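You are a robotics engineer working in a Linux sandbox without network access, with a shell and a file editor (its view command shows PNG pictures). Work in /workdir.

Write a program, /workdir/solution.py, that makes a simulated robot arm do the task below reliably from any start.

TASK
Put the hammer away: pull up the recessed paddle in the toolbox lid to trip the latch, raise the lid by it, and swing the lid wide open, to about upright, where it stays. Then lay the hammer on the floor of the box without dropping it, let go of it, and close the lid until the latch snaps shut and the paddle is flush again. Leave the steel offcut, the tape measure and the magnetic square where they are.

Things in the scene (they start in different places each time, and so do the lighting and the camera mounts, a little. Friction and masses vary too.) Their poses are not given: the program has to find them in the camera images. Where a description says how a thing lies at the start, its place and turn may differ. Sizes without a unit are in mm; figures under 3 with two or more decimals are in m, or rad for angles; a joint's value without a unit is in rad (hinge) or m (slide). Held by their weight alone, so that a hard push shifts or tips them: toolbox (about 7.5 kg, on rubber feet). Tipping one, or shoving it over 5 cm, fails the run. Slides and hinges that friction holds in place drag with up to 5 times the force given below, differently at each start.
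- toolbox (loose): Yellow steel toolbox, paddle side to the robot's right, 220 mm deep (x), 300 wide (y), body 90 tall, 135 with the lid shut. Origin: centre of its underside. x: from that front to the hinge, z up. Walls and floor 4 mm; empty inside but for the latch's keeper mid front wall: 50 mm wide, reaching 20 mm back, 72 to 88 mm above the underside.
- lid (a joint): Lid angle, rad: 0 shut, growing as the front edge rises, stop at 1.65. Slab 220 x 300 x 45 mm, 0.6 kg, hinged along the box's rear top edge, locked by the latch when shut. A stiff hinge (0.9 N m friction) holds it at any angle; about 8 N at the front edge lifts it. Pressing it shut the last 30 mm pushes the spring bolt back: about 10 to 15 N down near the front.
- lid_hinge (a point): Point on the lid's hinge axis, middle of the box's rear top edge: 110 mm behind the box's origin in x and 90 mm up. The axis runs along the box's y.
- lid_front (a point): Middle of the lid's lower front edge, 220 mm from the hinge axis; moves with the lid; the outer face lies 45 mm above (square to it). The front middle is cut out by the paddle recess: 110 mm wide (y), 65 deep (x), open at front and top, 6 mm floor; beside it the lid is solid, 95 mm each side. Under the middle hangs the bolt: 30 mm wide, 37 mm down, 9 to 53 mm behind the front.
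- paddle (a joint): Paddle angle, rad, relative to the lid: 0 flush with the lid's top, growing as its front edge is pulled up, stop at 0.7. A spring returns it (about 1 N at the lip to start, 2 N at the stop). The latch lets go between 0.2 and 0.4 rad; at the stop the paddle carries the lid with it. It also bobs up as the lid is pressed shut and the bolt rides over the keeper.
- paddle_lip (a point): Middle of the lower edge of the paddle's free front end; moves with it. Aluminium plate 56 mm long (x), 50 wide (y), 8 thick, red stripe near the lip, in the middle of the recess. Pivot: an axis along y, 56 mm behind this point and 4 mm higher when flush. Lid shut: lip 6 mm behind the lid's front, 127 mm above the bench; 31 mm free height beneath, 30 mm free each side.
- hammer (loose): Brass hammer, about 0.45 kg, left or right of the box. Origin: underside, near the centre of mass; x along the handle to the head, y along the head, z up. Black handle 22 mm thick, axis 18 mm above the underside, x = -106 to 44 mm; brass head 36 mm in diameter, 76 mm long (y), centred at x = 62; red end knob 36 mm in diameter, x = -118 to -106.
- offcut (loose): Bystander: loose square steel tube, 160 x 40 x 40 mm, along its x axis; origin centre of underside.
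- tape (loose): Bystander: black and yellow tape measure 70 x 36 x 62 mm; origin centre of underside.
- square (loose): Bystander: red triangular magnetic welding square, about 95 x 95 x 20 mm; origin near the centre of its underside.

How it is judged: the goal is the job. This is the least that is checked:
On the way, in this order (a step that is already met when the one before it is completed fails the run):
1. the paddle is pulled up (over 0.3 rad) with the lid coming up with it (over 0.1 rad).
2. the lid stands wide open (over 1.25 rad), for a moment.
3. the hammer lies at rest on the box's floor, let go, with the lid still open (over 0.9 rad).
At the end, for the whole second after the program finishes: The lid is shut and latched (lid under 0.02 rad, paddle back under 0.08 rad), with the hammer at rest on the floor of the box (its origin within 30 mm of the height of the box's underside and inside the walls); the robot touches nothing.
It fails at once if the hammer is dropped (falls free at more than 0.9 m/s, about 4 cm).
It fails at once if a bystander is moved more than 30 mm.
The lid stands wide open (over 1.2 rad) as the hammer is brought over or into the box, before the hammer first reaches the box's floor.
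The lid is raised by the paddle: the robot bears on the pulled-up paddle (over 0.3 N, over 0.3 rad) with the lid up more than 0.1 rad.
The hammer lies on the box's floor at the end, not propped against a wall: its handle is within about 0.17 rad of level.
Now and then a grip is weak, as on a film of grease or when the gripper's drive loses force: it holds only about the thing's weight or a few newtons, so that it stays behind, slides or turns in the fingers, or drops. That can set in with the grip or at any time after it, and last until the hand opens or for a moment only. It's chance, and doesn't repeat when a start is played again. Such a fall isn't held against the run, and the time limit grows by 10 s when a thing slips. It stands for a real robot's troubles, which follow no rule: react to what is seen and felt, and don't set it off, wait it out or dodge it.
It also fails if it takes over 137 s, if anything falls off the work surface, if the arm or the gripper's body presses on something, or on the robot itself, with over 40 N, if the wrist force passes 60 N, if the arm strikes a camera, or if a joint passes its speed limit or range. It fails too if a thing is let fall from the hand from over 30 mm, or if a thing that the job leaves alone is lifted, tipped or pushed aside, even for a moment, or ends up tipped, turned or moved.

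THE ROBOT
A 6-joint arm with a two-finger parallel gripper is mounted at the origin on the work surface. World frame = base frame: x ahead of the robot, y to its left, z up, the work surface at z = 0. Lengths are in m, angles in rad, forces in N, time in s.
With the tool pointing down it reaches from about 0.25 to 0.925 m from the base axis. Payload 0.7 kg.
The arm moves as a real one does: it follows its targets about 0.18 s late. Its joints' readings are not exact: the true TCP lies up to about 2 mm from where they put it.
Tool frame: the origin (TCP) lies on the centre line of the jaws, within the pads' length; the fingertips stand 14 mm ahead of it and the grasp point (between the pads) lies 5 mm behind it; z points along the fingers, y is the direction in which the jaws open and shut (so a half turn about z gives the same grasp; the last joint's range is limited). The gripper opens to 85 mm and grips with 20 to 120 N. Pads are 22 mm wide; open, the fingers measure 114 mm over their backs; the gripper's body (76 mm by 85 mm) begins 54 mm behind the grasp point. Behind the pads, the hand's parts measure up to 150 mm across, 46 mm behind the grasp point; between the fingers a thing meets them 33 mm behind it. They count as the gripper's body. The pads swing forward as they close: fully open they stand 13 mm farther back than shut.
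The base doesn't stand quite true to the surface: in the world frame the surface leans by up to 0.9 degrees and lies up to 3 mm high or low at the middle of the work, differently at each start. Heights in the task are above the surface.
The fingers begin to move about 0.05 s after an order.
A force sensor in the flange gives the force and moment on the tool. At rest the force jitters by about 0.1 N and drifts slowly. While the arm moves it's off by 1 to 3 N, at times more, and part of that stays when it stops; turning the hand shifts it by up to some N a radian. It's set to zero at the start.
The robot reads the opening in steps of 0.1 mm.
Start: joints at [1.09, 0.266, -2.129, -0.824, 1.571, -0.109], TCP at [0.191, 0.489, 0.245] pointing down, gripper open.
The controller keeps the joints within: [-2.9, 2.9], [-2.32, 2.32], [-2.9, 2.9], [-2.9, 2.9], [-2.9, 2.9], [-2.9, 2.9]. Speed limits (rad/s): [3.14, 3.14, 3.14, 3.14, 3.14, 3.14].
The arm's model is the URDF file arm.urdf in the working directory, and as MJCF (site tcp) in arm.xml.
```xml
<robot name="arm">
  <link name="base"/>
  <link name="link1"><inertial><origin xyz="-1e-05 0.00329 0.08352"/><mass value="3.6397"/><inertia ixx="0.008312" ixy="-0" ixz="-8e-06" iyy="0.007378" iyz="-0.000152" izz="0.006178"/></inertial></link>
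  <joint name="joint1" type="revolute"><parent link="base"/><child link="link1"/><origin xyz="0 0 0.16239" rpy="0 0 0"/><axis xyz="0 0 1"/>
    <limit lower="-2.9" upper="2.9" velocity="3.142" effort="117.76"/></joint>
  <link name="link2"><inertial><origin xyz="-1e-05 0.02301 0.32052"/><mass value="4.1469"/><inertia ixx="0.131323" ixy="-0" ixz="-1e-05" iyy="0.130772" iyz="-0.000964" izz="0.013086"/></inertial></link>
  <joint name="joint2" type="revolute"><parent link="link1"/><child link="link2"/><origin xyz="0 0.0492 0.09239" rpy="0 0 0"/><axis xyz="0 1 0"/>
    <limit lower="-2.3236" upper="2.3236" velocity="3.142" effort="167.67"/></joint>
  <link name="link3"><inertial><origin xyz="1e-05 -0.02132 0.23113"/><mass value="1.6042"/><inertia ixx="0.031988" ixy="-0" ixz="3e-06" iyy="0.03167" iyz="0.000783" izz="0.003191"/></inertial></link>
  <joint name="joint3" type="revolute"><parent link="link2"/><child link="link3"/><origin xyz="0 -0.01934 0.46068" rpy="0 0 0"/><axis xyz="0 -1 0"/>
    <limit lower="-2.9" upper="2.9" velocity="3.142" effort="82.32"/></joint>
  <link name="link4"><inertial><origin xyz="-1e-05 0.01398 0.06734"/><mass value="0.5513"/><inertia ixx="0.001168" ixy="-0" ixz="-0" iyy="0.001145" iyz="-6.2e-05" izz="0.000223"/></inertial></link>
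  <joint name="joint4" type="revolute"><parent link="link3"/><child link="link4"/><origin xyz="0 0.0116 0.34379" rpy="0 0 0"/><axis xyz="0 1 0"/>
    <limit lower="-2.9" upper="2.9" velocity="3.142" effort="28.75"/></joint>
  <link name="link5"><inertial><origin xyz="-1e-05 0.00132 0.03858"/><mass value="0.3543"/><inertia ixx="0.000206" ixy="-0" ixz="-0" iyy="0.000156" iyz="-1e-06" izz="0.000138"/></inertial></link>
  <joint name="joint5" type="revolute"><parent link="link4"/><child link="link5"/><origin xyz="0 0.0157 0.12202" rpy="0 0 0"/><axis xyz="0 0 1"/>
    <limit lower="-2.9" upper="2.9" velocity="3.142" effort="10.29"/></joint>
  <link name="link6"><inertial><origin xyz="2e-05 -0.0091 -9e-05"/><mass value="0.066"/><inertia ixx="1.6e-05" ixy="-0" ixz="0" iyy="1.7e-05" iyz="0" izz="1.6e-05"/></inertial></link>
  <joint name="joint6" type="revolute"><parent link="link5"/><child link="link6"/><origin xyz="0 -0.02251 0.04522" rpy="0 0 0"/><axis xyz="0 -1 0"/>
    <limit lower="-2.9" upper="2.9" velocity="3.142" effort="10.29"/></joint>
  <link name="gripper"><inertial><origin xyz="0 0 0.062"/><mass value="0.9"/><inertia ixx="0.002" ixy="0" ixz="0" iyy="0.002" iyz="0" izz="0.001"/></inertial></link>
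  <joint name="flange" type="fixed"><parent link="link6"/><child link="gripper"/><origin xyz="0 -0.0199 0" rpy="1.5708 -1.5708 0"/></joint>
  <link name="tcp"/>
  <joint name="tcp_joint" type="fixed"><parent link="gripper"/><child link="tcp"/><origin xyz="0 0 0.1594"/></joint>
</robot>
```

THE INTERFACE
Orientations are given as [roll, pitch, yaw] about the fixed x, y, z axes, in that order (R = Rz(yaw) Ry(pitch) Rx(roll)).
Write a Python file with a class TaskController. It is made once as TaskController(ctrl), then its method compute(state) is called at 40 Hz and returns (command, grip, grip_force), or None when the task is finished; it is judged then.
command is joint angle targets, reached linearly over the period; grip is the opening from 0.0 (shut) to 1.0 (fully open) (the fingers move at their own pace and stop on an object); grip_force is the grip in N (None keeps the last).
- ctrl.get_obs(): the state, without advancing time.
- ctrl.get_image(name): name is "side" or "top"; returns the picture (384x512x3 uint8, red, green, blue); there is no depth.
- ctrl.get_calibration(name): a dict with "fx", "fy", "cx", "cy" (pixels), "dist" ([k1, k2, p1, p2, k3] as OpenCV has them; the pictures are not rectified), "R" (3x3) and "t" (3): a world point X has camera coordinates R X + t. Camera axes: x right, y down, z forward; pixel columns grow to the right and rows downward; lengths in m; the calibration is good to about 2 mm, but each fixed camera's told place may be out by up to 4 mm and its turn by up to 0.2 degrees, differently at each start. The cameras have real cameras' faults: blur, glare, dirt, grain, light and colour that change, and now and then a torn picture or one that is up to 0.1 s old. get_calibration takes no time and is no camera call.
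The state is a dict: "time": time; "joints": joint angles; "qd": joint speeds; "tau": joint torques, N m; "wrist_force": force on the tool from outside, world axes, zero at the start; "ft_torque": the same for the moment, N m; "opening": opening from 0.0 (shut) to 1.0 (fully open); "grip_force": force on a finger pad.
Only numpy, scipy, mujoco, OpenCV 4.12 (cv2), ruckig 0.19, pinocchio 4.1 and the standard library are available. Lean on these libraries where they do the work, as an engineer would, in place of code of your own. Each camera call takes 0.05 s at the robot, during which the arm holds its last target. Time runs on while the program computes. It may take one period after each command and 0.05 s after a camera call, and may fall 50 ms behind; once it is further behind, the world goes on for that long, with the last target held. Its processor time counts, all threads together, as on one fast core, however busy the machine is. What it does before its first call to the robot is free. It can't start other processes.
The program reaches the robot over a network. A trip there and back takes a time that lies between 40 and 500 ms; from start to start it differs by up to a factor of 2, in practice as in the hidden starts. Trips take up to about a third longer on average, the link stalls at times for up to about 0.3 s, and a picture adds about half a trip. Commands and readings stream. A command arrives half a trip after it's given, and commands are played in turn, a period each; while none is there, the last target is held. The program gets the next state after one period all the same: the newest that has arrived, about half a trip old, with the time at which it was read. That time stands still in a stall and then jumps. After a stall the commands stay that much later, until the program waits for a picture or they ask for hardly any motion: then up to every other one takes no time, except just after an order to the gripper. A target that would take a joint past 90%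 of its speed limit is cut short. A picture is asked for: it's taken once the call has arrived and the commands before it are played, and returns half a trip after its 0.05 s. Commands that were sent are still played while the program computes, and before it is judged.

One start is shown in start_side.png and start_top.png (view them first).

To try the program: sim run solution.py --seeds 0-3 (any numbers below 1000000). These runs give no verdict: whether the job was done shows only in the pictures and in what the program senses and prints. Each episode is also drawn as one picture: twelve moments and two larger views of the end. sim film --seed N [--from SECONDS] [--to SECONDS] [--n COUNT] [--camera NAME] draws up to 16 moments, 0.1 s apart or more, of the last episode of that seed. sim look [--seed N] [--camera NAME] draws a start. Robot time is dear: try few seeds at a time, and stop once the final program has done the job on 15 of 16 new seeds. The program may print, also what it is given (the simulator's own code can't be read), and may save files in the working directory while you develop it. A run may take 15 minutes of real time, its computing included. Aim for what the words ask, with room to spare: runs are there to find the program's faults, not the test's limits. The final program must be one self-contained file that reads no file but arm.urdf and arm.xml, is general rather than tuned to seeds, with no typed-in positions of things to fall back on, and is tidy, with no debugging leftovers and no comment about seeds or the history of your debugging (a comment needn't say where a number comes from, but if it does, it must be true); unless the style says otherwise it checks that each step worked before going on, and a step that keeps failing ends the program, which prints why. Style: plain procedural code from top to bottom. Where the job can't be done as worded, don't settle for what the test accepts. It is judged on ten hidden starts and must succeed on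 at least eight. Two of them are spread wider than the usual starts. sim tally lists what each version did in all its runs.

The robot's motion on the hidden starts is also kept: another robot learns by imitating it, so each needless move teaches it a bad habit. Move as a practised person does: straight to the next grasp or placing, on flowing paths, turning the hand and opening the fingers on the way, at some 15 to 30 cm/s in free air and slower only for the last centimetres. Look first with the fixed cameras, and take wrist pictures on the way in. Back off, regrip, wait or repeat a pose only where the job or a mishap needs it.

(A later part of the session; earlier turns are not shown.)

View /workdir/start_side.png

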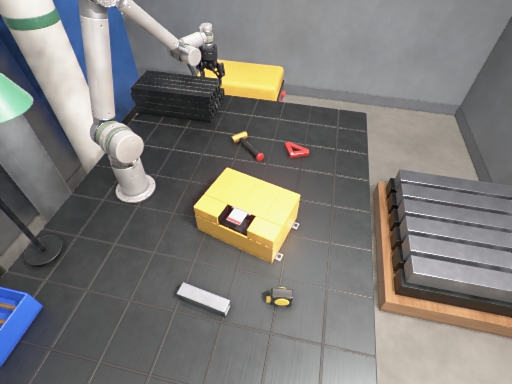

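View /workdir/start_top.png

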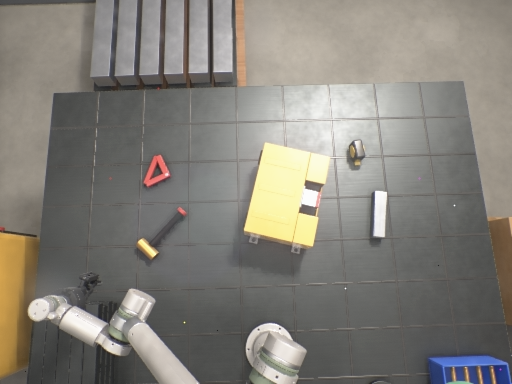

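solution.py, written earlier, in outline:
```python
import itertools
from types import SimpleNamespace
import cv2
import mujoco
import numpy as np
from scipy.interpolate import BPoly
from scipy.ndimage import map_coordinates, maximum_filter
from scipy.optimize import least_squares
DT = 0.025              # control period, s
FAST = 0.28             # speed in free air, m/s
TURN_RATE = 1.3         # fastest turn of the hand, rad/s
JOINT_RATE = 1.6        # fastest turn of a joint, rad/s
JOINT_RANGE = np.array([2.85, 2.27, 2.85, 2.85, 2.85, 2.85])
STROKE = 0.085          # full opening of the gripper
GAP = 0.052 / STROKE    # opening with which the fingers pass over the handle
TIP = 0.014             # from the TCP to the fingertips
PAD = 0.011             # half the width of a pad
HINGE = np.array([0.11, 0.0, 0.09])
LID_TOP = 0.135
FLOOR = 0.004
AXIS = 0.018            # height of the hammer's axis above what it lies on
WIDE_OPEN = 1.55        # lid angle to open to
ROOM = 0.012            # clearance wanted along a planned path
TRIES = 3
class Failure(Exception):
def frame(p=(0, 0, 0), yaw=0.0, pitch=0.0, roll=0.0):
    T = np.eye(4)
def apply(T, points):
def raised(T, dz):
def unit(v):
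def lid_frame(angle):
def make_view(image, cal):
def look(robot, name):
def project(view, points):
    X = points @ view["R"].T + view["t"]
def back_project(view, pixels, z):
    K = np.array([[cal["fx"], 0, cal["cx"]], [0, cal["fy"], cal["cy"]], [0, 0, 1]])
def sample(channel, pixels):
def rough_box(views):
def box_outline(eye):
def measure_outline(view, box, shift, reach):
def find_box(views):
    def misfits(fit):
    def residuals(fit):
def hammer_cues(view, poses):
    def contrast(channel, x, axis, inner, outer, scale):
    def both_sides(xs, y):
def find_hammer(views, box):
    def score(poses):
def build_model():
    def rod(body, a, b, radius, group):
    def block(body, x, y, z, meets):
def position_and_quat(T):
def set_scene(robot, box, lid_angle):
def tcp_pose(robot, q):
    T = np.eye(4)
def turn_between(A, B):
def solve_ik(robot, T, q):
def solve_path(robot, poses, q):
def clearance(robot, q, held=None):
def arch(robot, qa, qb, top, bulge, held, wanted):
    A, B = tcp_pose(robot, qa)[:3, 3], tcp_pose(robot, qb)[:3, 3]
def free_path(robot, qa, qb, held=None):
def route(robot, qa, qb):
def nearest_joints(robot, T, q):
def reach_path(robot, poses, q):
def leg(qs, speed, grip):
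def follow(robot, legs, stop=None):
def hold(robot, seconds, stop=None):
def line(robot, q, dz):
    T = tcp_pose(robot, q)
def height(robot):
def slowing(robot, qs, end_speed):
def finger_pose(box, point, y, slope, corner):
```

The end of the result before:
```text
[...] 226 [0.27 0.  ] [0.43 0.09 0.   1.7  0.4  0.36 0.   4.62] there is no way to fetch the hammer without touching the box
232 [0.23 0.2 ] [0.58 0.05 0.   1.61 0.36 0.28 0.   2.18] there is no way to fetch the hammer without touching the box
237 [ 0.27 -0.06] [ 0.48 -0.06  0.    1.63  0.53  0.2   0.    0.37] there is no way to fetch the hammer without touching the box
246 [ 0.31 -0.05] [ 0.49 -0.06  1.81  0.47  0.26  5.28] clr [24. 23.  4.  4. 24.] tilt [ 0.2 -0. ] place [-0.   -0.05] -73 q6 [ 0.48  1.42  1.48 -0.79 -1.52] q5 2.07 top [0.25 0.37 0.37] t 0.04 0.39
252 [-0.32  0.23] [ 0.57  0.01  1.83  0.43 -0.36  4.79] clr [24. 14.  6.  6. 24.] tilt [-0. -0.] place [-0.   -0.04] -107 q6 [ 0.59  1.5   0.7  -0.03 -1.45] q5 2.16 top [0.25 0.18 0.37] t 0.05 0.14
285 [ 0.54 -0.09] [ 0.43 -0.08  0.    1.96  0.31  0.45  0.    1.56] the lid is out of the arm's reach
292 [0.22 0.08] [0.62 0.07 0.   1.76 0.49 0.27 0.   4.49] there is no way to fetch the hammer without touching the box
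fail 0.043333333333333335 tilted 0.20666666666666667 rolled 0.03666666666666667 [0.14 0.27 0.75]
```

```bash
cd /workdir; mkdir -p logs; cat > dev/mk.py <<'E'
# builds dev/logged.py = solution.py + logging
s=open('/workdir/solution.py').read()
s+='''

import pickle as _pk, time as _tm
_Base=TaskController
class _Spy:
    def __init__(s,c,log): s.c=c; s.log=log
    def get_image(s,n):
        im=s.c.get_image(n); s.log['pics'].append((len(s.log['rows']),n,im,s.c.get_calibration(n))); return im
    def __getattr__(s,k): return getattr(s.c,k)
class TaskController(_Base):
    def __init__(s,ctrl):
        s.log=dict(rows=[],pics=[],steps=[]); _Base.__init__(s,_Spy(ctrl,s.log)); s.fn='/workdir/logs/%d.pkl'%_tm.time_ns(); print(s.fn)
    def compute(s,st):
        out=_Base.compute(s,st)
        r=s.robot
        s.log['rows'].append(np.r_[st['time'],st['joints'],r.q,st['wrist_force'],st['ft_torque'],st['opening'],r.grip,st['grip_force']])
        g=s.steps; names=[]
        while g is not None and getattr(g,'gi_frame',None): names.append('%s:%d'%(g.gi_code.co_name,g.gi_frame.f_lineno)); g=g.gi_yieldfrom
        nm='>'.join(names[1:-1])
        if not s.log['steps'] or s.log['steps'][-1][1]!=nm: s.log['steps'].append((st['time'],nm))
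        if out is None or len(s.log['rows'])%80==0:
            s.log['box']=getattr(r,'box',None); s.log['shift']=r.shift; _pk.dump(s.log,open(s.fn,'wb'))
        return out
'''
open('/workdir/dev/logged.py','w').write(s)
E
cat > dev/go.sh <<'E'
#!/bin/bash
cd /workdir; python dev/mk.py; sim run dev/logged.py --seeds $1 | tee /tmp/out.txt
python - <<'P'
import re,os
t=open('/tmp/out.txt').read()
for m in re.finditer(r'seed (\d+):.*?(/workdir/logs/\d+\.pkl)',t,re.S):
    if os.path.exists(m[2]): os.rename(m[2],f'/workdir/logs/s{m[1]}.pkl')
P
E
chmod +x dev/go.sh; time dev/go.sh 0; ls pics; python -c "import matplotlib"
```

```text
seed 0: stopped at 29.51 s: the force at the wrist passed 60 N (29.51 s, 0.08 s of it while the program computed)
  peaks (forces smoothed over 0.04 s; joint_speed as a share of its limit): {'wrist_N': 60.39, 'joint_speed': 0.34}
  printed:
    /workdir/logs/1799216861321899964.pkl
seed 0 drawn, picture: /workdir/pics/film_17_0.png
1 run
film_17_0.png

real	0m53.775s
user	0m0.111s
sys	0m0.072s
Traceback (most recent call last):
  File "<string>", line 1, in <module>
    import matplotlib
ModuleNotFoundError: No module named 'matplotlib'
```

View /workdir/pics/film_17_0.png

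```bash
cd /workdir; cat > dev/show.py <<'E'
import sys,pickle; sys.path.insert(0,'.')
from solution import *
np.set_printoptions(precision=1,suppress=True,linewidth=200,floatmode='fixed')
L=pickle.load(open(f'logs/s{sys.argv[1]}.pkl','rb')); R=np.array(L['rows']); r=TaskController(None).robot
t0,t1,st=(float(a) for a in sys.argv[2:5])
inv=np.linalg.inv(L['box'])
print([(round(a,2),b) for a,b in L['steps']])
for row in R[::int(st)]:
    if t0<=row[0]<=t1:
        p=apply(inv,tcp_pose(r,row[1:7])[:3,3])*1000; c=apply(inv,tcp_pose(r,row[7:13])[:3,3])*1000
        f=lambda v,k=1:' '.join(f'{x:6.{k}f}' for x in v)
        print(f'{row[0]:6.2f} |',f(p),'|',f(c),'| F',f(inv[:3,:3]@row[13:16]),'| M',f(inv[:3,:3]@row[16:19],2),'|',f([row[19]*85,row[20]*85,row[21]]))
E
python dev/show.py 0 0 40 6
```

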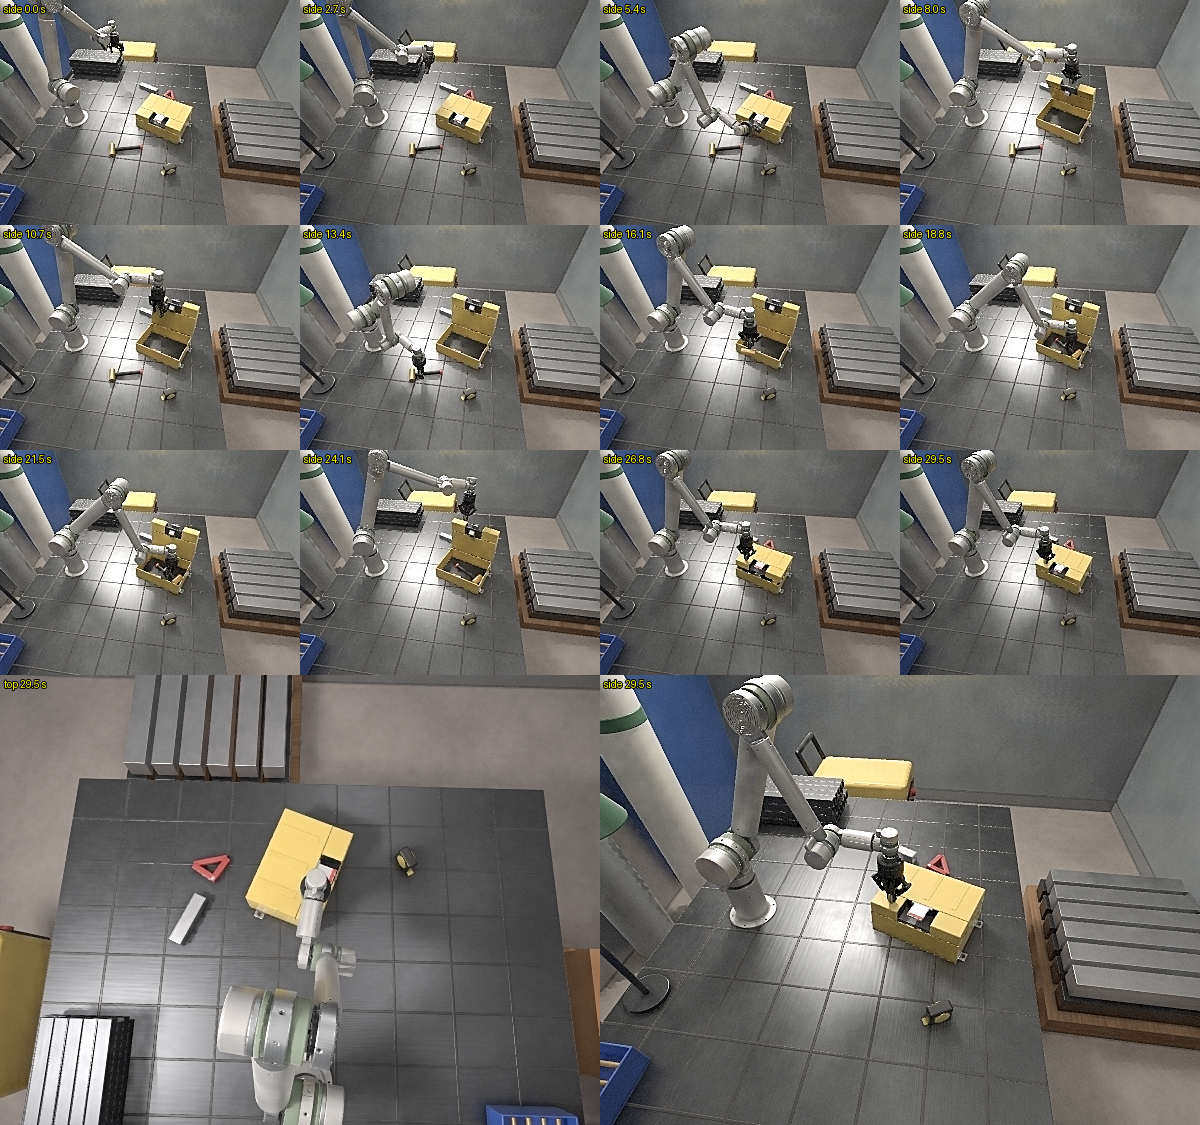

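```text
[(0.0, 'open_lid:495'), (8.35, 'stow_hammer:548'), (13.18, 'stow_hammer:550'), (13.28, 'stow_hammer:552'), (13.91, 'stow_hammer:554'), (19.31, 'stow_hammer:557'), (19.41, 'stow_hammer:559'), (19.71, 'close_lid:504')]
  0.00 |  281.6  557.1  245.1 |  281.6  557.1  245.1 | F    0.0    0.0    0.0 | M  -0.00  -0.00   0.00 |   85.0   85.0    0.0
  1.18 |  281.6  557.2  245.1 |  279.9  554.8  245.0 | F   -0.3   -0.2   -0.1 | M  -0.00  -0.00  -0.00 |   85.0   69.5    0.0
  1.32 |  281.6  557.2  245.0 |  267.1  537.8  244.3 | F   -0.2   -0.1   -0.0 | M   0.00   0.00   0.00 |   85.0   22.3    0.0
  1.48 |  281.6  557.1  245.1 |  242.9  506.8  243.0 | F   -0.1    0.0   -0.2 | M   0.00   0.00  -0.00 |   84.2    0.2    0.0
  1.62 |  281.6  557.0  245.0 |  216.9  473.9  241.5 | F    0.3    0.5    0.4 | M   0.03  -0.01  -0.01 |   69.3    0.0    0.0
  1.77 |  275.7  548.2  244.4 |  190.8  441.0  240.0 | F    1.7    1.6   -0.7 | M   0.05  -0.06  -0.01 |   47.5    0.0    0.0
  1.93 |  257.2  523.9  243.3 |  164.8  408.1  238.3 | F    1.8   -1.8   -0.6 | M  -0.06  -0.05  -0.01 |   24.0    0.0    0.0
  2.08 |  233.4  492.2  242.5 |  138.9  375.3  236.5 | F    0.2   -1.9   -0.5 | M  -0.12  -0.00  -0.01 |    1.5    0.0    0.0
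  2.23 |  208.2  459.0  241.5 |  112.9  342.6  234.7 | F   -0.8   -3.0    0.0 | M  -0.22   0.02  -0.02 |    0.0    0.0    0.0
  2.38 |  182.1  425.9  239.9 |   87.0  309.8  232.7 | F   -1.3   -3.7   -0.7 | M  -0.28   0.05  -0.04 |    0.0    0.0    0.0
  2.52 |  156.1  393.0  238.3 |   61.1  277.0  230.5 | F   -2.3   -5.2   -0.7 | M  -0.36   0.10  -0.05 |    0.0    0.0    0.0
  2.67 |  130.1  360.1  236.5 |   35.1  244.3  228.1 | F   -1.8   -7.5   -1.9 | M  -0.42   0.16  -0.07 |    0.0    0.0    0.0
  2.83 |  104.1  327.2  234.6 |    9.1  211.5  225.3 | F   -3.4   -7.7   -1.4 | M  -0.47   0.27  -0.09 |    0.0    0.0    0.0
  2.98 |   77.5  295.4  233.8 |  -16.8  178.7  222.1 | F   -4.7   -9.2   -2.0 | M  -0.49   0.32  -0.11 |    0.0    0.0    0.0
  3.12 |   50.6  264.7  230.6 |  -42.8  145.9  218.3 | F   -6.8   -9.0   -3.6 | M  -0.51   0.47  -0.12 |    0.0    0.0    0.0
  3.27 |   25.0  231.9  228.2 |  -68.8  113.2  213.4 | F   -7.7   -9.1   -2.2 | M  -0.48   0.51  -0.12 |    0.0    0.0    0.0
  3.42 |   -0.8  199.1  225.4 |  -94.7   80.7  206.9 | F   -9.8   -8.0   -3.1 | M  -0.47   0.64  -0.15 |    0.0    0.0    0.0
  3.58 |  -26.6  166.3  222.2 | -120.1   48.7  197.1 | F  -10.6   -8.4   -4.7 | M  -0.42   0.71  -0.15 |    0.0    0.0    0.0
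  3.73 |  -52.4  133.6  218.0 | -142.6   20.6  180.3 | F  -12.1   -6.1   -4.6 | M  -0.36   0.79  -0.17 |    0.0    0.0    0.0
  3.88 |  -78.2  101.8  212.1 | -155.8    4.6  157.2 | F  -11.2   -6.9   -4.9 | M  -0.28   0.86  -0.17 |    0.0    0.0    0.0
  4.03 | -103.8   69.1  204.6 | -159.3    0.4  137.6 | F  -11.8   -4.4   -5.3 | M  -0.21   0.90  -0.18 |    0.0    0.0    0.0
  4.17 | -128.1   38.5  191.9 | -158.2   -0.1  124.6 | F  -14.8   -4.9   -5.5 | M  -0.12   0.96  -0.21 |    0.0    0.0    0.0
  4.33 | -146.9   16.1  172.0 | -152.4   -0.1  115.6 | F  -14.2   -2.3   -6.1 | M  -0.05   1.00  -0.19 |    0.0    0.0    0.0
  4.47 | -156.1    5.7  150.3 | -144.0   -0.1  111.6 | F  -12.8   -3.1   -7.0 | M  -0.03   1.01  -0.19 |    0.0    0.0    0.0
  4.62 | -158.3    1.0  134.8 | -135.7   -0.1  111.7 | F  -13.9   -3.1   -6.4 | M  -0.01   1.00  -0.18 |    0.0    0.0    0.0
  4.78 | -158.3   -2.0  123.9 | -128.5   -0.1  114.3 | F  -14.9   -2.9   -6.2 | M  -0.02   1.02  -0.22 |    0.0    0.0    0.0
  4.92 | -151.3   -1.2  115.4 | -121.8   -0.1  117.7 | F  -13.2   -2.9   -6.6 | M  -0.00   1.01  -0.19 |    0.0    0.0    0.0
  5.08 | -141.5   -0.5  112.3 | -115.4   -0.1  121.6 | F  -14.7   -3.3   -7.0 | M  -0.02   1.01  -0.21 |    0.0    0.0    0.0
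  5.22 | -132.9   -0.3  113.3 | -109.6   -0.1  126.1 | F  -14.1   -3.5   -6.1 | M  -0.01   0.99  -0.20 |    0.0    0.0    0.0
  5.38 | -125.6    0.1  114.9 | -104.3   -0.2  131.4 | F  -13.4   -2.5   -6.3 | M   0.00   0.99  -0.19 |    0.0    0.0    0.0
  5.53 | -118.9    0.7  116.6 |  -99.1   -0.2  136.8 | F  -14.4   -3.1   -6.6 | M  -0.01   1.03  -0.21 |    0.0    0.0    0.0
  5.67 | -112.8    0.4  121.7 |  -94.0   -0.1  142.4 | F  -13.8   -3.5   -6.5 | M  -0.01   1.01  -0.21 |    0.0    0.0    0.0
  5.83 | -110.9    0.0  126.2 |  -89.3   -0.1  150.1 | F  -39.1    1.8   -8.8 | M   0.50   4.02   0.46 |   -0.0    0.0    8.9
  5.97 | -105.5   -0.5  132.5 |  -84.5   -0.1  162.7 | F  -20.7   -3.4   -6.4 | M  -0.03   1.77  -0.23 |   -0.0    0.0    2.4
  6.12 |  -98.3   -0.2  138.2 |  -77.2   -0.2  180.2 | F  -18.2   -2.9   -7.7 | M  -0.02   1.52  -0.23 |   -0.0    0.0    1.6
  6.28 |  -92.4    0.1  145.2 |  -66.4   -0.2  200.4 | F  -17.5   -2.9   -7.6 | M  -0.06   1.43  -0.27 |   -0.0    0.0    1.4
  6.42 |  -88.2    1.0  154.1 |  -52.9   -0.2  220.0 | F  -21.7  -10.9  -14.0 | M  -0.97   2.66  -1.42 |   -0.0    0.0    5.0
  6.58 |  -83.2    1.0  168.0 |  -37.2   -0.2  238.0 | F  -23.5  -10.0  -13.4 | M  -0.97   3.05  -1.27 |   -0.0    0.0    5.6
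  6.72 |  -74.8    1.0  186.3 |  -19.6   -0.3  254.1 | F  -25.7   -8.9  -10.9 | M  -0.73   3.13  -0.91 |   -0.0    0.0    5.9
  6.88 |  -63.2    1.0  206.1 |   -0.1   -0.3  268.1 | F  -26.9   -6.6   -7.8 | M  -0.51   3.03  -0.61 |   -0.0    0.0    5.9
  7.03 |  -48.9    1.0  225.0 |   20.8   -0.3  279.7 | F  -28.7   -5.2   -7.0 | M  -0.33   2.95  -0.42 |   -0.0    0.0    5.8
  7.17 |  -32.4    1.0  242.3 |   42.9   -0.3  288.8 | F  -27.2   -2.7   -4.4 | M  -0.14   2.76  -0.24 |   -0.0    0.0    5.6
  7.33 |  -13.8    1.0  257.6 |   65.9   -0.3  295.4 | F  -27.0   -2.9   -3.4 | M   0.02   2.60  -0.15 |   -0.0    0.0    5.3
  7.47 |    6.4    1.1  270.7 |   89.5   -0.3  299.2 | F  -25.8   -1.8   -2.1 | M   0.06   2.38  -0.11 |    0.0    0.0    4.8
  7.62 |   28.0    1.1  281.2 |  112.7   -0.3  300.4 | F  -25.1   -1.5   -3.2 | M   0.09   2.21  -0.11 |    0.0    0.0    4.3
  7.78 |   50.3    2.0  290.7 |  132.6   -0.2  299.5 | F  -22.3   -3.5   -7.3 | M  -0.29   2.13  -0.24 |   -0.0    0.0    2.6
  7.92 |   73.6    2.4  297.6 |  147.0   -0.1  297.7 | F  -22.6   -2.4   -5.5 | M  -0.11   2.06  -0.18 |   -0.0    0.0    2.4
  8.07 |   97.1    2.4  300.7 |  155.5   -0.0  296.2 | F  -21.8   -2.2   -4.8 | M  -0.01   1.88  -0.15 |    0.0    0.0    2.2
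  8.22 |  119.1    2.4  301.6 |  158.0   -0.0  295.7 | F  -22.6   -1.6   -1.9 | M  -0.01   1.75  -0.16 |    0.0    0.0    2.0
  8.93 |  157.9    1.7  296.9 |  158.1   -0.0  295.7 | F  -21.7    1.1    0.3 | M   0.59   1.40  -0.12 |    0.0    0.0    1.8
  9.08 |  158.0    1.6  297.0 |  158.1   -0.0  298.2 | F  -21.8    0.5    0.2 | M   0.45   1.35  -0.13 |    0.0    0.0    1.6
  9.23 |  158.2    1.3  297.0 |  158.2   -0.2  311.5 | F  -21.7    1.8    1.7 | M   0.73   1.34  -0.11 |    0.0    0.0    2.0
  9.38 |  158.2    1.2  297.0 |  157.2    0.1  332.3 | F  -21.4    1.6    1.7 | M   0.73   1.33  -0.11 |    0.0    6.1    2.0
  9.53 |  158.2    1.1  297.3 |  143.3    3.6  343.6 | F  -20.2   -2.2   -0.7 | M   0.08   1.09  -0.15 |    0.0   33.7    0.9
  9.68 |  158.5    0.4  301.1 |  109.7   12.3  338.3 | F  -20.2   -3.4   -1.6 | M  -0.10   1.04  -0.16 |    0.0   51.4    0.8
  9.83 |  158.8    0.0  318.4 |   70.5   22.8  328.0 | F  -18.5   -3.8   -0.2 | M  -0.18   0.86  -0.14 |    9.3   52.0    0.4
  9.98 |  155.1    2.8  337.3 |   31.2   33.4  317.2 | F  -16.0   -1.6   -1.1 | M  -0.08   0.53  -0.15 |   31.5   52.0    0.0
 10.13 |  131.4    8.2  342.5 |   -8.0   43.9  306.0 | F  -15.6   -3.5   -1.5 | M  -0.11   0.53  -0.14 |   51.7   52.0    0.0
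 10.28 |   95.6   16.9  335.6 |  -46.9   54.4  294.3 | F  -17.5   -1.5   -0.2 | M  -0.06   0.57  -0.14 |   52.0   52.0    0.0
 10.43 |   56.8   26.7  325.8 |  -85.7   64.9  281.8 | F  -16.5   -1.6   -0.5 | M  -0.03   0.58  -0.14 |   52.0   52.0    0.0
 10.58 |   17.5   36.9  315.0 | -124.1   75.2  268.3 | F  -17.2   -0.4    0.8 | M  -0.01   0.58  -0.13 |   52.0   52.0    0.0
 10.73 |  -21.7   47.1  303.5 | -162.0   85.5  253.3 | F  -17.5   -0.4   -0.4 | M   0.03   0.57  -0.14 |   52.0   52.0    0.0
 10.88 |  -60.7   57.2  291.4 | -198.9   95.4  236.1 | F  -16.8    0.5    0.7 | M   0.03   0.56  -0.13 |   52.0   52.0    0.0
 11.03 |  -99.4   67.3  278.5 | -234.0  104.9  215.4 | F  -17.0    1.1    0.2 | M   0.07   0.55  -0.13 |   52.0   52.0    0.0
 11.18 | -137.7   77.3  264.3 | -265.1  113.2  189.1 | F  -15.9    3.3   -1.6 | M   0.08   0.55  -0.12 |   52.0   52.0    0.0
 11.33 | -175.4   87.1  249.4 | -288.7  119.5  156.0 | F  -16.5    4.0   -0.5 | M   0.12   0.54  -0.12 |   52.0   52.0    0.0
 11.48 | -211.7   96.1  233.0 | -301.8  123.1  118.8 | F  -15.9    3.7   -1.3 | M   0.13   0.55  -0.12 |   52.0   52.0    0.0
 11.63 | -245.3  104.3  209.9 | -306.5  124.8   86.9 | F  -16.6    4.0    2.0 | M   0.15   0.55  -0.11 |   52.0   52.0    0.0
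 11.78 | -273.4  111.0  180.6 | -307.5  125.4   66.7 | F  -16.1    3.1    0.5 | M   0.13   0.53  -0.10 |   52.0   52.0    0.0
 11.93 | -292.7  115.6  145.4 | -307.7  125.5   56.8 | F  -15.5    2.7    0.2 | M   0.16   0.52  -0.10 |   52.0   52.0    0.0
 12.08 | -302.4  118.7  110.1 | -307.8  125.4   50.6 | F  -14.6    4.6   -0.0 | M   0.18   0.52  -0.10 |   52.0   52.0    0.0
 12.23 | -305.7  120.7   82.9 | -307.8  125.5   44.6 | F  -14.8    5.2    0.4 | M   0.18   0.52  -0.09 |   52.0   52.0    0.0
 12.38 | -306.6  121.4   66.9 | -307.8  125.6   38.6 | F  -15.2    5.6   -0.2 | M   0.18   0.54  -0.11 |   52.0   52.0    0.0
 12.53 | -307.0  122.5   57.5 | -307.8  125.7   33.0 | F  -13.6    5.2    0.2 | M   0.17   0.49  -0.10 |   52.0   52.0    0.0
 12.68 | -307.4  124.0   49.6 | -307.8  125.8   28.2 | F  -15.4    5.0   -0.1 | M   0.17   0.52  -0.09 |   52.0   52.0    0.0
 12.83 | -307.7  124.9   42.6 | -307.8  125.8   23.9 | F  -14.9    4.7    0.7 | M   0.15   0.51  -0.09 |   52.0   52.0    0.0
 12.98 | -307.8  125.5   36.3 | -307.8  125.8   21.4 | F  -15.3    4.4    0.4 | M   0.15   0.52  -0.09 |   52.0   52.0    0.0
 13.13 | -307.7  126.0   30.9 | -307.8  125.8   21.0 | F  -15.0    5.0    0.6 | M   0.17   0.51  -0.09 |   52.0   52.0    0.0
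 13.28 | -307.5  126.7   26.2 | -307.8  125.8   21.0 | F  -15.9    4.9   -0.4 | M   0.16   0.54  -0.09 |   52.0    0.0    0.0
 13.43 | -307.4  127.2   22.6 | -307.8  125.8   21.0 | F  -14.7    6.2    0.4 | M   0.19   0.51  -0.10 |   52.0    0.0    0.0
 13.58 | -307.3  127.4   21.1 | -307.8  125.8   21.0 | F  -14.7    5.5    0.3 | M   0.18   0.51  -0.09 |   52.0    0.0    0.0
 13.73 | -307.5  126.8   21.0 | -307.8  125.8   21.0 | F  -14.6    4.8    0.0 | M   0.16   0.50  -0.09 |   44.9    0.0    0.0
 13.88 | -307.6  126.3   21.0 | -307.8  125.8   21.0 | F  -12.5    7.3    0.0 | M   0.50   0.26  -0.07 |   22.6    0.0    0.7
 14.03 | -307.9  125.9   21.3 | -307.8  125.8   21.9 | F  -14.1    6.9    4.0 | M   0.43   0.34  -0.01 |   19.5    0.0   58.5
 14.18 | -307.9  125.9   21.3 | -307.8  125.6   31.0 | F  -14.2    6.7    4.0 | M   0.43   0.34  -0.01 |   19.5    0.0   58.5
 14.33 | -307.9  125.9   21.3 | -307.9  125.3   52.6 | F  -13.7    8.3    3.9 | M   0.70   0.26   0.03 |   19.5    0.0   58.5
 14.48 | -307.9  125.8   21.3 | -306.8  124.1   85.1 | F  -14.3    7.8    2.9 | M   0.64   0.32   0.00 |   19.5    0.0   58.5
 14.63 | -307.6  126.9   22.8 | -298.8  119.6  123.0 | F  -15.1    5.3   -5.9 | M   0.20   0.46  -0.09 |   19.3    0.0   58.7
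 14.78 | -308.1  125.3   38.3 | -278.5  108.5  151.6 | F  -14.7    4.7   -4.0 | M   0.11   0.47  -0.09 |   19.3    0.0   58.7
 14.93 | -308.0  125.7   64.0 | -251.8   93.7  166.3 | F  -14.6    5.2   -5.2 | M   0.17   0.44  -0.09 |   19.3    0.0   58.7
 15.08 | -306.3  123.0   98.6 | -224.6   78.3  173.2 | F  -14.7    6.4   -4.1 | M   0.17   0.55  -0.09 |   19.3    0.0   58.7
 15.23 | -293.4  114.5  132.5 | -197.2   62.8  176.7 | F  -15.4    3.9   -4.1 | M   0.15   0.55  -0.10 |   19.3    0.0   58.7
 15.38 | -270.9  101.7  155.2 | -169.7   47.3  178.0 | F  -18.1    3.0   -3.0 | M   0.12   0.58  -0.13 |   19.3    0.0   58.7
 15.53 | -244.6   87.2  166.8 | -142.0   31.7  177.6 | F  -18.1    1.9   -4.0 | M   0.05   0.56  -0.14 |   19.3    0.0   58.7
 15.68 | -217.6   71.6  174.6 | -114.2   16.0  175.4 | F  -17.1   -1.5   -3.9 | M  -0.01   0.54  -0.14 |   19.3    0.0   58.7
 15.83 | -190.3   55.7  179.0 |  -86.2    0.3  170.6 | F  -17.1   -2.4   -3.3 | M  -0.05   0.59  -0.17 |   19.3    0.0   58.7
 15.98 | -162.8   40.1  179.7 |  -58.1  -15.6  161.5 | F  -17.1   -3.7   -3.7 | M  -0.10   0.55  -0.16 |   19.3    0.0   58.7
 16.13 | -135.2   24.2  178.6 |  -31.4  -30.7  142.6 | F  -16.3   -6.0   -4.5 | M  -0.16   0.53  -0.17 |   19.3    0.0   58.7
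 16.28 | -107.5    8.2  175.5 |  -13.0  -40.9  112.2 | F  -16.3   -6.7   -4.1 | M  -0.17   0.50  -0.17 |   19.3    0.0   58.7
 16.43 |  -79.6   -7.9  169.1 |   -6.5  -44.4   83.5 | F  -16.3   -7.8   -2.7 | M  -0.26   0.45  -0.16 |   19.3    0.0   58.7
 16.58 |  -52.1  -23.8  156.0 |   -5.3  -44.9   65.5 | F  -12.4   -8.5   -3.2 | M  -0.30   0.38  -0.14 |   19.3    0.0   58.7
 16.73 |  -29.1  -36.3  131.6 |   -5.1  -45.0   56.3 | F   -9.1   -9.7   -2.1 | M  -0.34   0.29  -0.13 |   19.3    0.0   58.7
 16.88 |  -16.1  -42.9  101.6 |   -5.0  -45.1   51.4 | F   -9.9  -11.6   -3.4 | M  -0.35   0.28  -0.13 |   19.3    0.0   58.7
 17.03 |  -11.6  -45.0   77.5 |   -5.0  -45.1   46.9 | F   -9.7   -9.5   -2.3 | M  -0.31   0.30  -0.13 |   19.3    0.0   58.7
 17.18 |   -8.7  -45.6   63.0 |   -5.0  -45.1   42.4 | F   -9.3   -9.3   -4.4 | M  -0.30   0.30  -0.12 |   19.3    0.0   58.7
 17.33 |   -6.5  -45.4   55.3 |   -5.0  -45.0   38.4 | F   -9.8  -10.1   -4.0 | M  -0.31   0.32  -0.13 |   19.3    0.0   58.7
 17.48 |   -5.5  -45.4   50.1 |   -5.0  -45.0   36.1 | F  -10.4  -10.0   -4.3 | M  -0.30   0.36  -0.13 |   19.3    0.0   58.7
 17.63 |   -5.2  -45.2   45.3 |   -5.0  -45.0   34.8 | F   -9.2   -9.4   -4.7 | M  -0.28   0.33  -0.12 |   19.3    0.0   58.7
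 17.78 |   -5.0  -45.1   40.7 |   -5.0  -45.0   33.6 | F   -9.1   -9.3   -3.2 | M  -0.28   0.28  -0.13 |   19.3    0.0   58.7
 17.93 |   -5.1  -45.0   37.4 |   -5.0  -45.0   32.4 | F   -9.0  -10.1   -3.2 | M  -0.31   0.30  -0.13 |   19.3    0.0   58.7
 18.08 |   -5.0  -45.0   35.6 |   -5.0  -45.0   31.2 | F   -8.9  -10.5   -3.1 | M  -0.32   0.28  -0.13 |   19.3    0.0   58.7
 18.23 |   -5.0  -45.0   34.4 |   -5.0  -45.0   30.0 | F  -10.1  -10.0   -3.5 | M  -0.31   0.32  -0.14 |   19.3    0.0   58.7
 18.38 |   -5.0  -45.0   33.2 |   -5.0  -45.0   28.8 | F   -9.5  -10.5   -3.1 | M  -0.32   0.32  -0.14 |   19.3    0.0   58.7
 18.53 |   -5.0  -45.0   31.9 |   -5.0  -45.0   27.6 | F   -9.8  -10.4   -2.5 | M  -0.33   0.32  -0.14 |   19.3    0.0   58.7
 18.68 |   -5.0  -45.0   30.7 |   -5.0  -45.0   26.4 | F   -9.4   -9.5   -3.2 | M  -0.30   0.31  -0.13 |   19.3    0.0   58.7
 18.83 |   -5.0  -45.0   29.5 |   -5.0  -45.0   25.2 | F   -9.2   -9.5   -3.5 | M  -0.30   0.31  -0.13 |   19.3    0.0   58.7
 18.98 |   -5.0  -45.0   28.3 |   -5.0  -45.0   24.0 | F   -9.9  -10.6   -3.8 | M  -0.32   0.33  -0.13 |   19.3    0.0   58.7
 19.13 |   -4.8  -45.5   27.8 |   -5.0  -45.0   22.8 | F  -10.3   -9.0    1.4 | M  -0.07   0.34  -0.08 |   19.3    0.0   59.2
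 19.28 |   -4.6  -46.1   27.6 |   -5.0  -45.0   21.6 | F  -10.6   -6.0    7.6 | M   0.33   0.34  -0.05 |   19.3    0.0   59.8
 19.43 |   -4.4  -46.9   27.4 |   -4.6  -46.3   27.5 | F  -10.9   -4.3   12.2 | M   0.64   0.39  -0.00 |   19.3   52.0   60.2
 19.58 |   -4.1  -47.6   27.4 |   -4.6  -46.3   27.5 | F  -10.2   -2.9   17.6 | M   1.03   0.46  -0.01 |   19.3   52.0   60.6
 20.85 |   -4.4  -46.7   27.8 |   -4.6  -46.3   27.5 | F   -9.6  -10.5    0.1 | M  -0.35   0.33  -0.14 |   52.0   52.0    0.0
 21.00 |   -4.5  -46.4   27.6 |   -4.6  -46.3   30.0 | F   -9.6  -10.1   -0.3 | M  -0.35   0.32  -0.13 |   52.0   52.0    0.0
 21.15 |   -4.5  -46.3   27.6 |   -4.6  -46.4   43.5 | F   -9.3  -10.3   -0.4 | M  -0.34   0.32  -0.13 |   52.0   52.0    0.0
 21.30 |   -4.6  -46.3   27.6 |   -4.4  -46.8   68.8 | F   -9.2  -10.1   -0.3 | M  -0.34   0.33  -0.13 |   52.0   51.7    0.0
 21.45 |   -4.6  -46.0   28.3 |   -4.2  -47.1  105.0 | F   -9.0   -9.9   -0.8 | M  -0.33   0.31  -0.12 |   52.0   50.6    0.0
 21.60 |   -4.7  -45.9   35.6 |   -3.8  -46.8  146.7 | F   -9.2  -10.3   -1.2 | M  -0.34   0.33  -0.13 |   52.0   49.0    0.0
 21.75 |   -4.6  -46.2   54.7 |   -2.6  -45.9  188.6 | F   -7.4   -9.8   -0.9 | M  -0.35   0.28  -0.12 |   51.5   47.0    0.0
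 21.90 |   -5.1  -44.3   83.0 |    0.4  -43.7  230.3 | F   -9.4   -9.3   -0.5 | M  -0.32   0.32  -0.13 |   50.3   44.7    0.0
 22.05 |   -5.1  -44.0  120.8 |    6.9  -39.0  271.3 | F   -9.8   -9.5   -0.2 | M  -0.33   0.33  -0.12 |   48.6   41.8    0.0
 22.20 |   -4.1  -43.7  162.1 |   19.8  -29.6  309.1 | F   -9.1   -9.2   -1.8 | M  -0.32   0.33  -0.13 |   46.5   38.2    0.0
 22.35 |   -2.1  -42.4  203.8 |   38.8  -15.6  337.7 | F   -8.3   -9.1   -0.6 | M  -0.35   0.31  -0.12 |   44.1   34.2    0.0
 22.50 |    2.4  -39.3  245.0 |   60.0   -0.1  354.2 | F   -9.3  -10.0    0.1 | M  -0.38   0.31  -0.12 |   41.0   30.6    0.0
 22.65 |   11.6  -32.8  284.6 |   81.2   15.4  362.8 | F   -8.9   -9.4    0.0 | M  -0.38   0.29  -0.11 |   37.3   27.3    0.0
 22.80 |   27.2  -21.5  318.6 |  102.4   30.7  366.7 | F   -6.4   -9.4   -1.0 | M  -0.36   0.19  -0.08 |   33.3   24.1    0.0
 22.95 |   46.9   -7.0  342.0 |  123.6   46.0  366.8 | F   -5.2   -8.0   -0.2 | M  -0.36   0.15  -0.07 |   29.9   20.8    0.0
 23.10 |   67.8    8.5  355.3 |  144.7   61.2  362.7 | F   -3.0   -7.1   -0.6 | M  -0.32   0.06  -0.03 |   26.6   17.1    0.0
 23.25 |   88.8   24.0  362.4 |  165.1   75.9  350.0 | F   -3.1   -7.4   -1.3 | M  -0.29   0.01  -0.01 |   23.4   12.3    0.0
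 23.40 |  109.5   39.7  368.0 |  179.3   86.0  325.6 | F   -1.4   -6.1   -1.1 | M  -0.26  -0.07  -0.01 |   20.1    6.7    0.0
 23.55 |  130.5   55.0  368.2 |  183.7   89.4  302.1 | F   -0.2   -5.0   -1.8 | M  -0.18  -0.11   0.02 |   16.2    2.8    0.0
 23.70 |  151.2   69.8  360.6 |  184.0   89.9  287.6 | F   -0.7   -0.8   -2.1 | M  -0.12  -0.17   0.01 |   11.0    1.0    0.0
 23.85 |  169.9   81.3  345.3 |  181.1   89.9  281.4 | F    0.9   -1.3   -1.1 | M  -0.05  -0.21   0.00 |    5.6    0.2    0.0
 24.00 |  179.7   88.4  321.4 |  173.8   89.9  282.4 | F   -1.0    0.5   -2.6 | M  -0.01  -0.22   0.00 |    2.3    0.0    0.0
 24.15 |  182.7   90.2  301.6 |  164.3   89.9  285.3 | F    0.1    0.7   -2.0 | M  -0.01  -0.23  -0.00 |    0.7    0.0    0.0
 24.30 |  182.5   90.7  287.6 |  152.6   89.9  288.2 | F   -0.7    0.2   -3.2 | M  -0.01  -0.21   0.01 |    0.1    0.0    0.0
 24.45 |  179.8   92.0  281.1 |  137.8   89.8  290.9 | F   -0.9    1.3   -3.0 | M   0.01  -0.24  -0.00 |    0.0    0.0    0.0
 24.60 |  171.1   91.4  280.7 |  118.9   89.8  292.5 | F    0.3    0.8   -2.3 | M   0.00  -0.25  -0.01 |    0.0    0.0    0.0
 24.75 |  160.5   90.7  285.1 |   95.6   89.7  291.9 | F    5.3    0.7   -8.8 | M  -0.16  -1.57   0.05 |    0.0    0.0    2.6
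 24.90 |  147.1   90.7  288.0 |   69.7   89.6  288.1 | F    5.5    0.4   -7.2 | M  -0.08  -1.47   0.02 |    0.0    0.0    2.4
 25.05 |  130.7   90.6  290.3 |   43.8   89.6  280.7 | F    5.7    0.8   -6.6 | M   0.02  -1.42  -0.02 |    0.0    0.0    2.3
 25.20 |  110.0   90.4  291.3 |   19.2   89.6  269.8 | F    5.2    1.3   -4.5 | M   0.13  -1.33  -0.04 |   -0.0    0.0    2.1
 25.35 |   85.7   90.1  289.7 |   -3.7   89.6  255.8 | F    4.6    2.2   -3.8 | M   0.10  -1.20  -0.05 |   -0.0    0.0    1.9
 25.50 |   59.9   89.7  284.8 |  -24.4   89.6  238.9 | F    5.0    0.7   -2.9 | M   0.10  -1.04  -0.03 |   -0.0    0.0    1.6
 25.65 |   34.7   89.4  276.2 |  -41.7   89.7  220.9 | F    4.2    0.7   -2.2 | M   0.04  -0.90  -0.02 |   -0.0    0.0    1.4
 25.80 |   10.7   89.2  264.2 |  -54.0   89.8  205.0 | F    3.2    1.2   -1.9 | M   0.04  -0.74  -0.01 |   -0.0    0.0    1.2
 25.95 |  -11.6   89.0  251.3 |  -62.2   89.9  192.2 | F    2.6   -0.1    0.9 | M   0.03  -0.55   0.00 |   -0.0    0.0    1.0
 26.10 |  -30.8   88.8  235.9 |  -67.7   89.9  182.2 | F    1.9   -0.1    1.4 | M   0.00  -0.45  -0.00 |    0.0    0.0    0.8
 26.25 |  -46.2   88.9  218.8 |  -71.4   89.9  174.5 | F    1.1    0.2    0.6 | M  -0.01  -0.32   0.01 |   -0.0    0.0    0.6
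 26.40 |  -57.0   89.0  204.2 |  -73.9   90.0  168.7 | F    0.5   -0.0    0.4 | M   0.02  -0.25   0.00 |   -0.0    0.0    0.5
 26.55 |  -64.2   89.2  192.5 |  -75.6   89.9  164.6 | F    1.4    0.4   -0.2 | M   0.01  -0.22   0.00 |   -0.0    0.0    0.4
 26.70 |  -69.0   89.3  182.3 |  -76.9   89.9  161.1 | F    1.3    0.4    0.3 | M  -0.09  -0.16   0.00 |   -0.0    0.0    0.4
 26.85 |  -72.3   89.4  173.7 |  -78.0   90.0  158.0 | F   -0.1    2.7    4.3 | M   0.22  -0.07  -0.01 |   -0.0    0.0    2.2
 26.92 |  -73.3   89.4  171.0 |  -78.4   90.0  156.4 | F    1.4    1.2    4.1 | M   0.13  -0.16  -0.00 |   -0.0    0.0    2.4
 27.15 |  -75.6   89.4  163.9 |  -78.5   90.0  155.6 | F    2.6   -0.4    5.1 | M  -0.02  -0.46  -0.00 |   -0.0    0.0    2.6
 27.30 |  -76.9   89.8  160.8 |  -78.5   90.0  154.8 | F    1.5   -2.0    0.7 | M  -0.31  -0.22   0.01 |   -0.0    0.0    0.9
 27.45 |  -77.7   90.4  159.2 |  -78.5   90.0  154.1 | F    1.4   -0.4    1.6 | M  -0.06  -0.18  -0.01 |   -0.0    0.0    0.6
 27.60 |  -78.2   90.4  157.3 |  -78.5   90.0  153.3 | F    1.8    0.7    1.4 | M   0.02  -0.24  -0.00 |   -0.0    0.0    0.5
 27.75 |  -78.7   90.4  155.8 |  -78.5   90.0  152.6 | F   -0.0    0.7    0.0 | M   0.02  -0.01   0.01 |   -0.0    0.0    0.0
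 27.90 |  -78.6   90.2  155.1 |  -78.5   90.0  151.8 | F    0.1    0.9    0.1 | M   0.03  -0.02  -0.00 |    0.0    0.0    0.0
 28.05 |  -78.6   90.1  154.6 |  -78.5   90.0  151.1 | F    0.0    1.1    0.4 | M   0.04  -0.00   0.00 |    0.0    0.0    0.0
 28.20 |  -78.6   90.0  153.9 |  -78.5   90.0  150.3 | F    0.1    1.1   -0.3 | M   0.02  -0.00   0.00 |    0.0    0.0    0.0
 28.35 |  -78.6   90.0  153.1 |  -78.5   90.0  149.6 | F    0.1    0.6    0.1 | M   0.02  -0.01   0.01 |    0.0    0.0    0.0
 28.50 |  -78.5   89.9  152.4 |  -78.5   90.0  148.8 | F   -0.0    0.4    0.1 | M   0.00  -0.02  -0.01 |    0.0    0.0    0.0
 28.65 |  -78.5   89.8  152.2 |  -78.5   90.0  148.1 | F   -1.7    5.3    9.4 | M   1.09   0.33   0.01 |   -0.0    0.0    4.6
```

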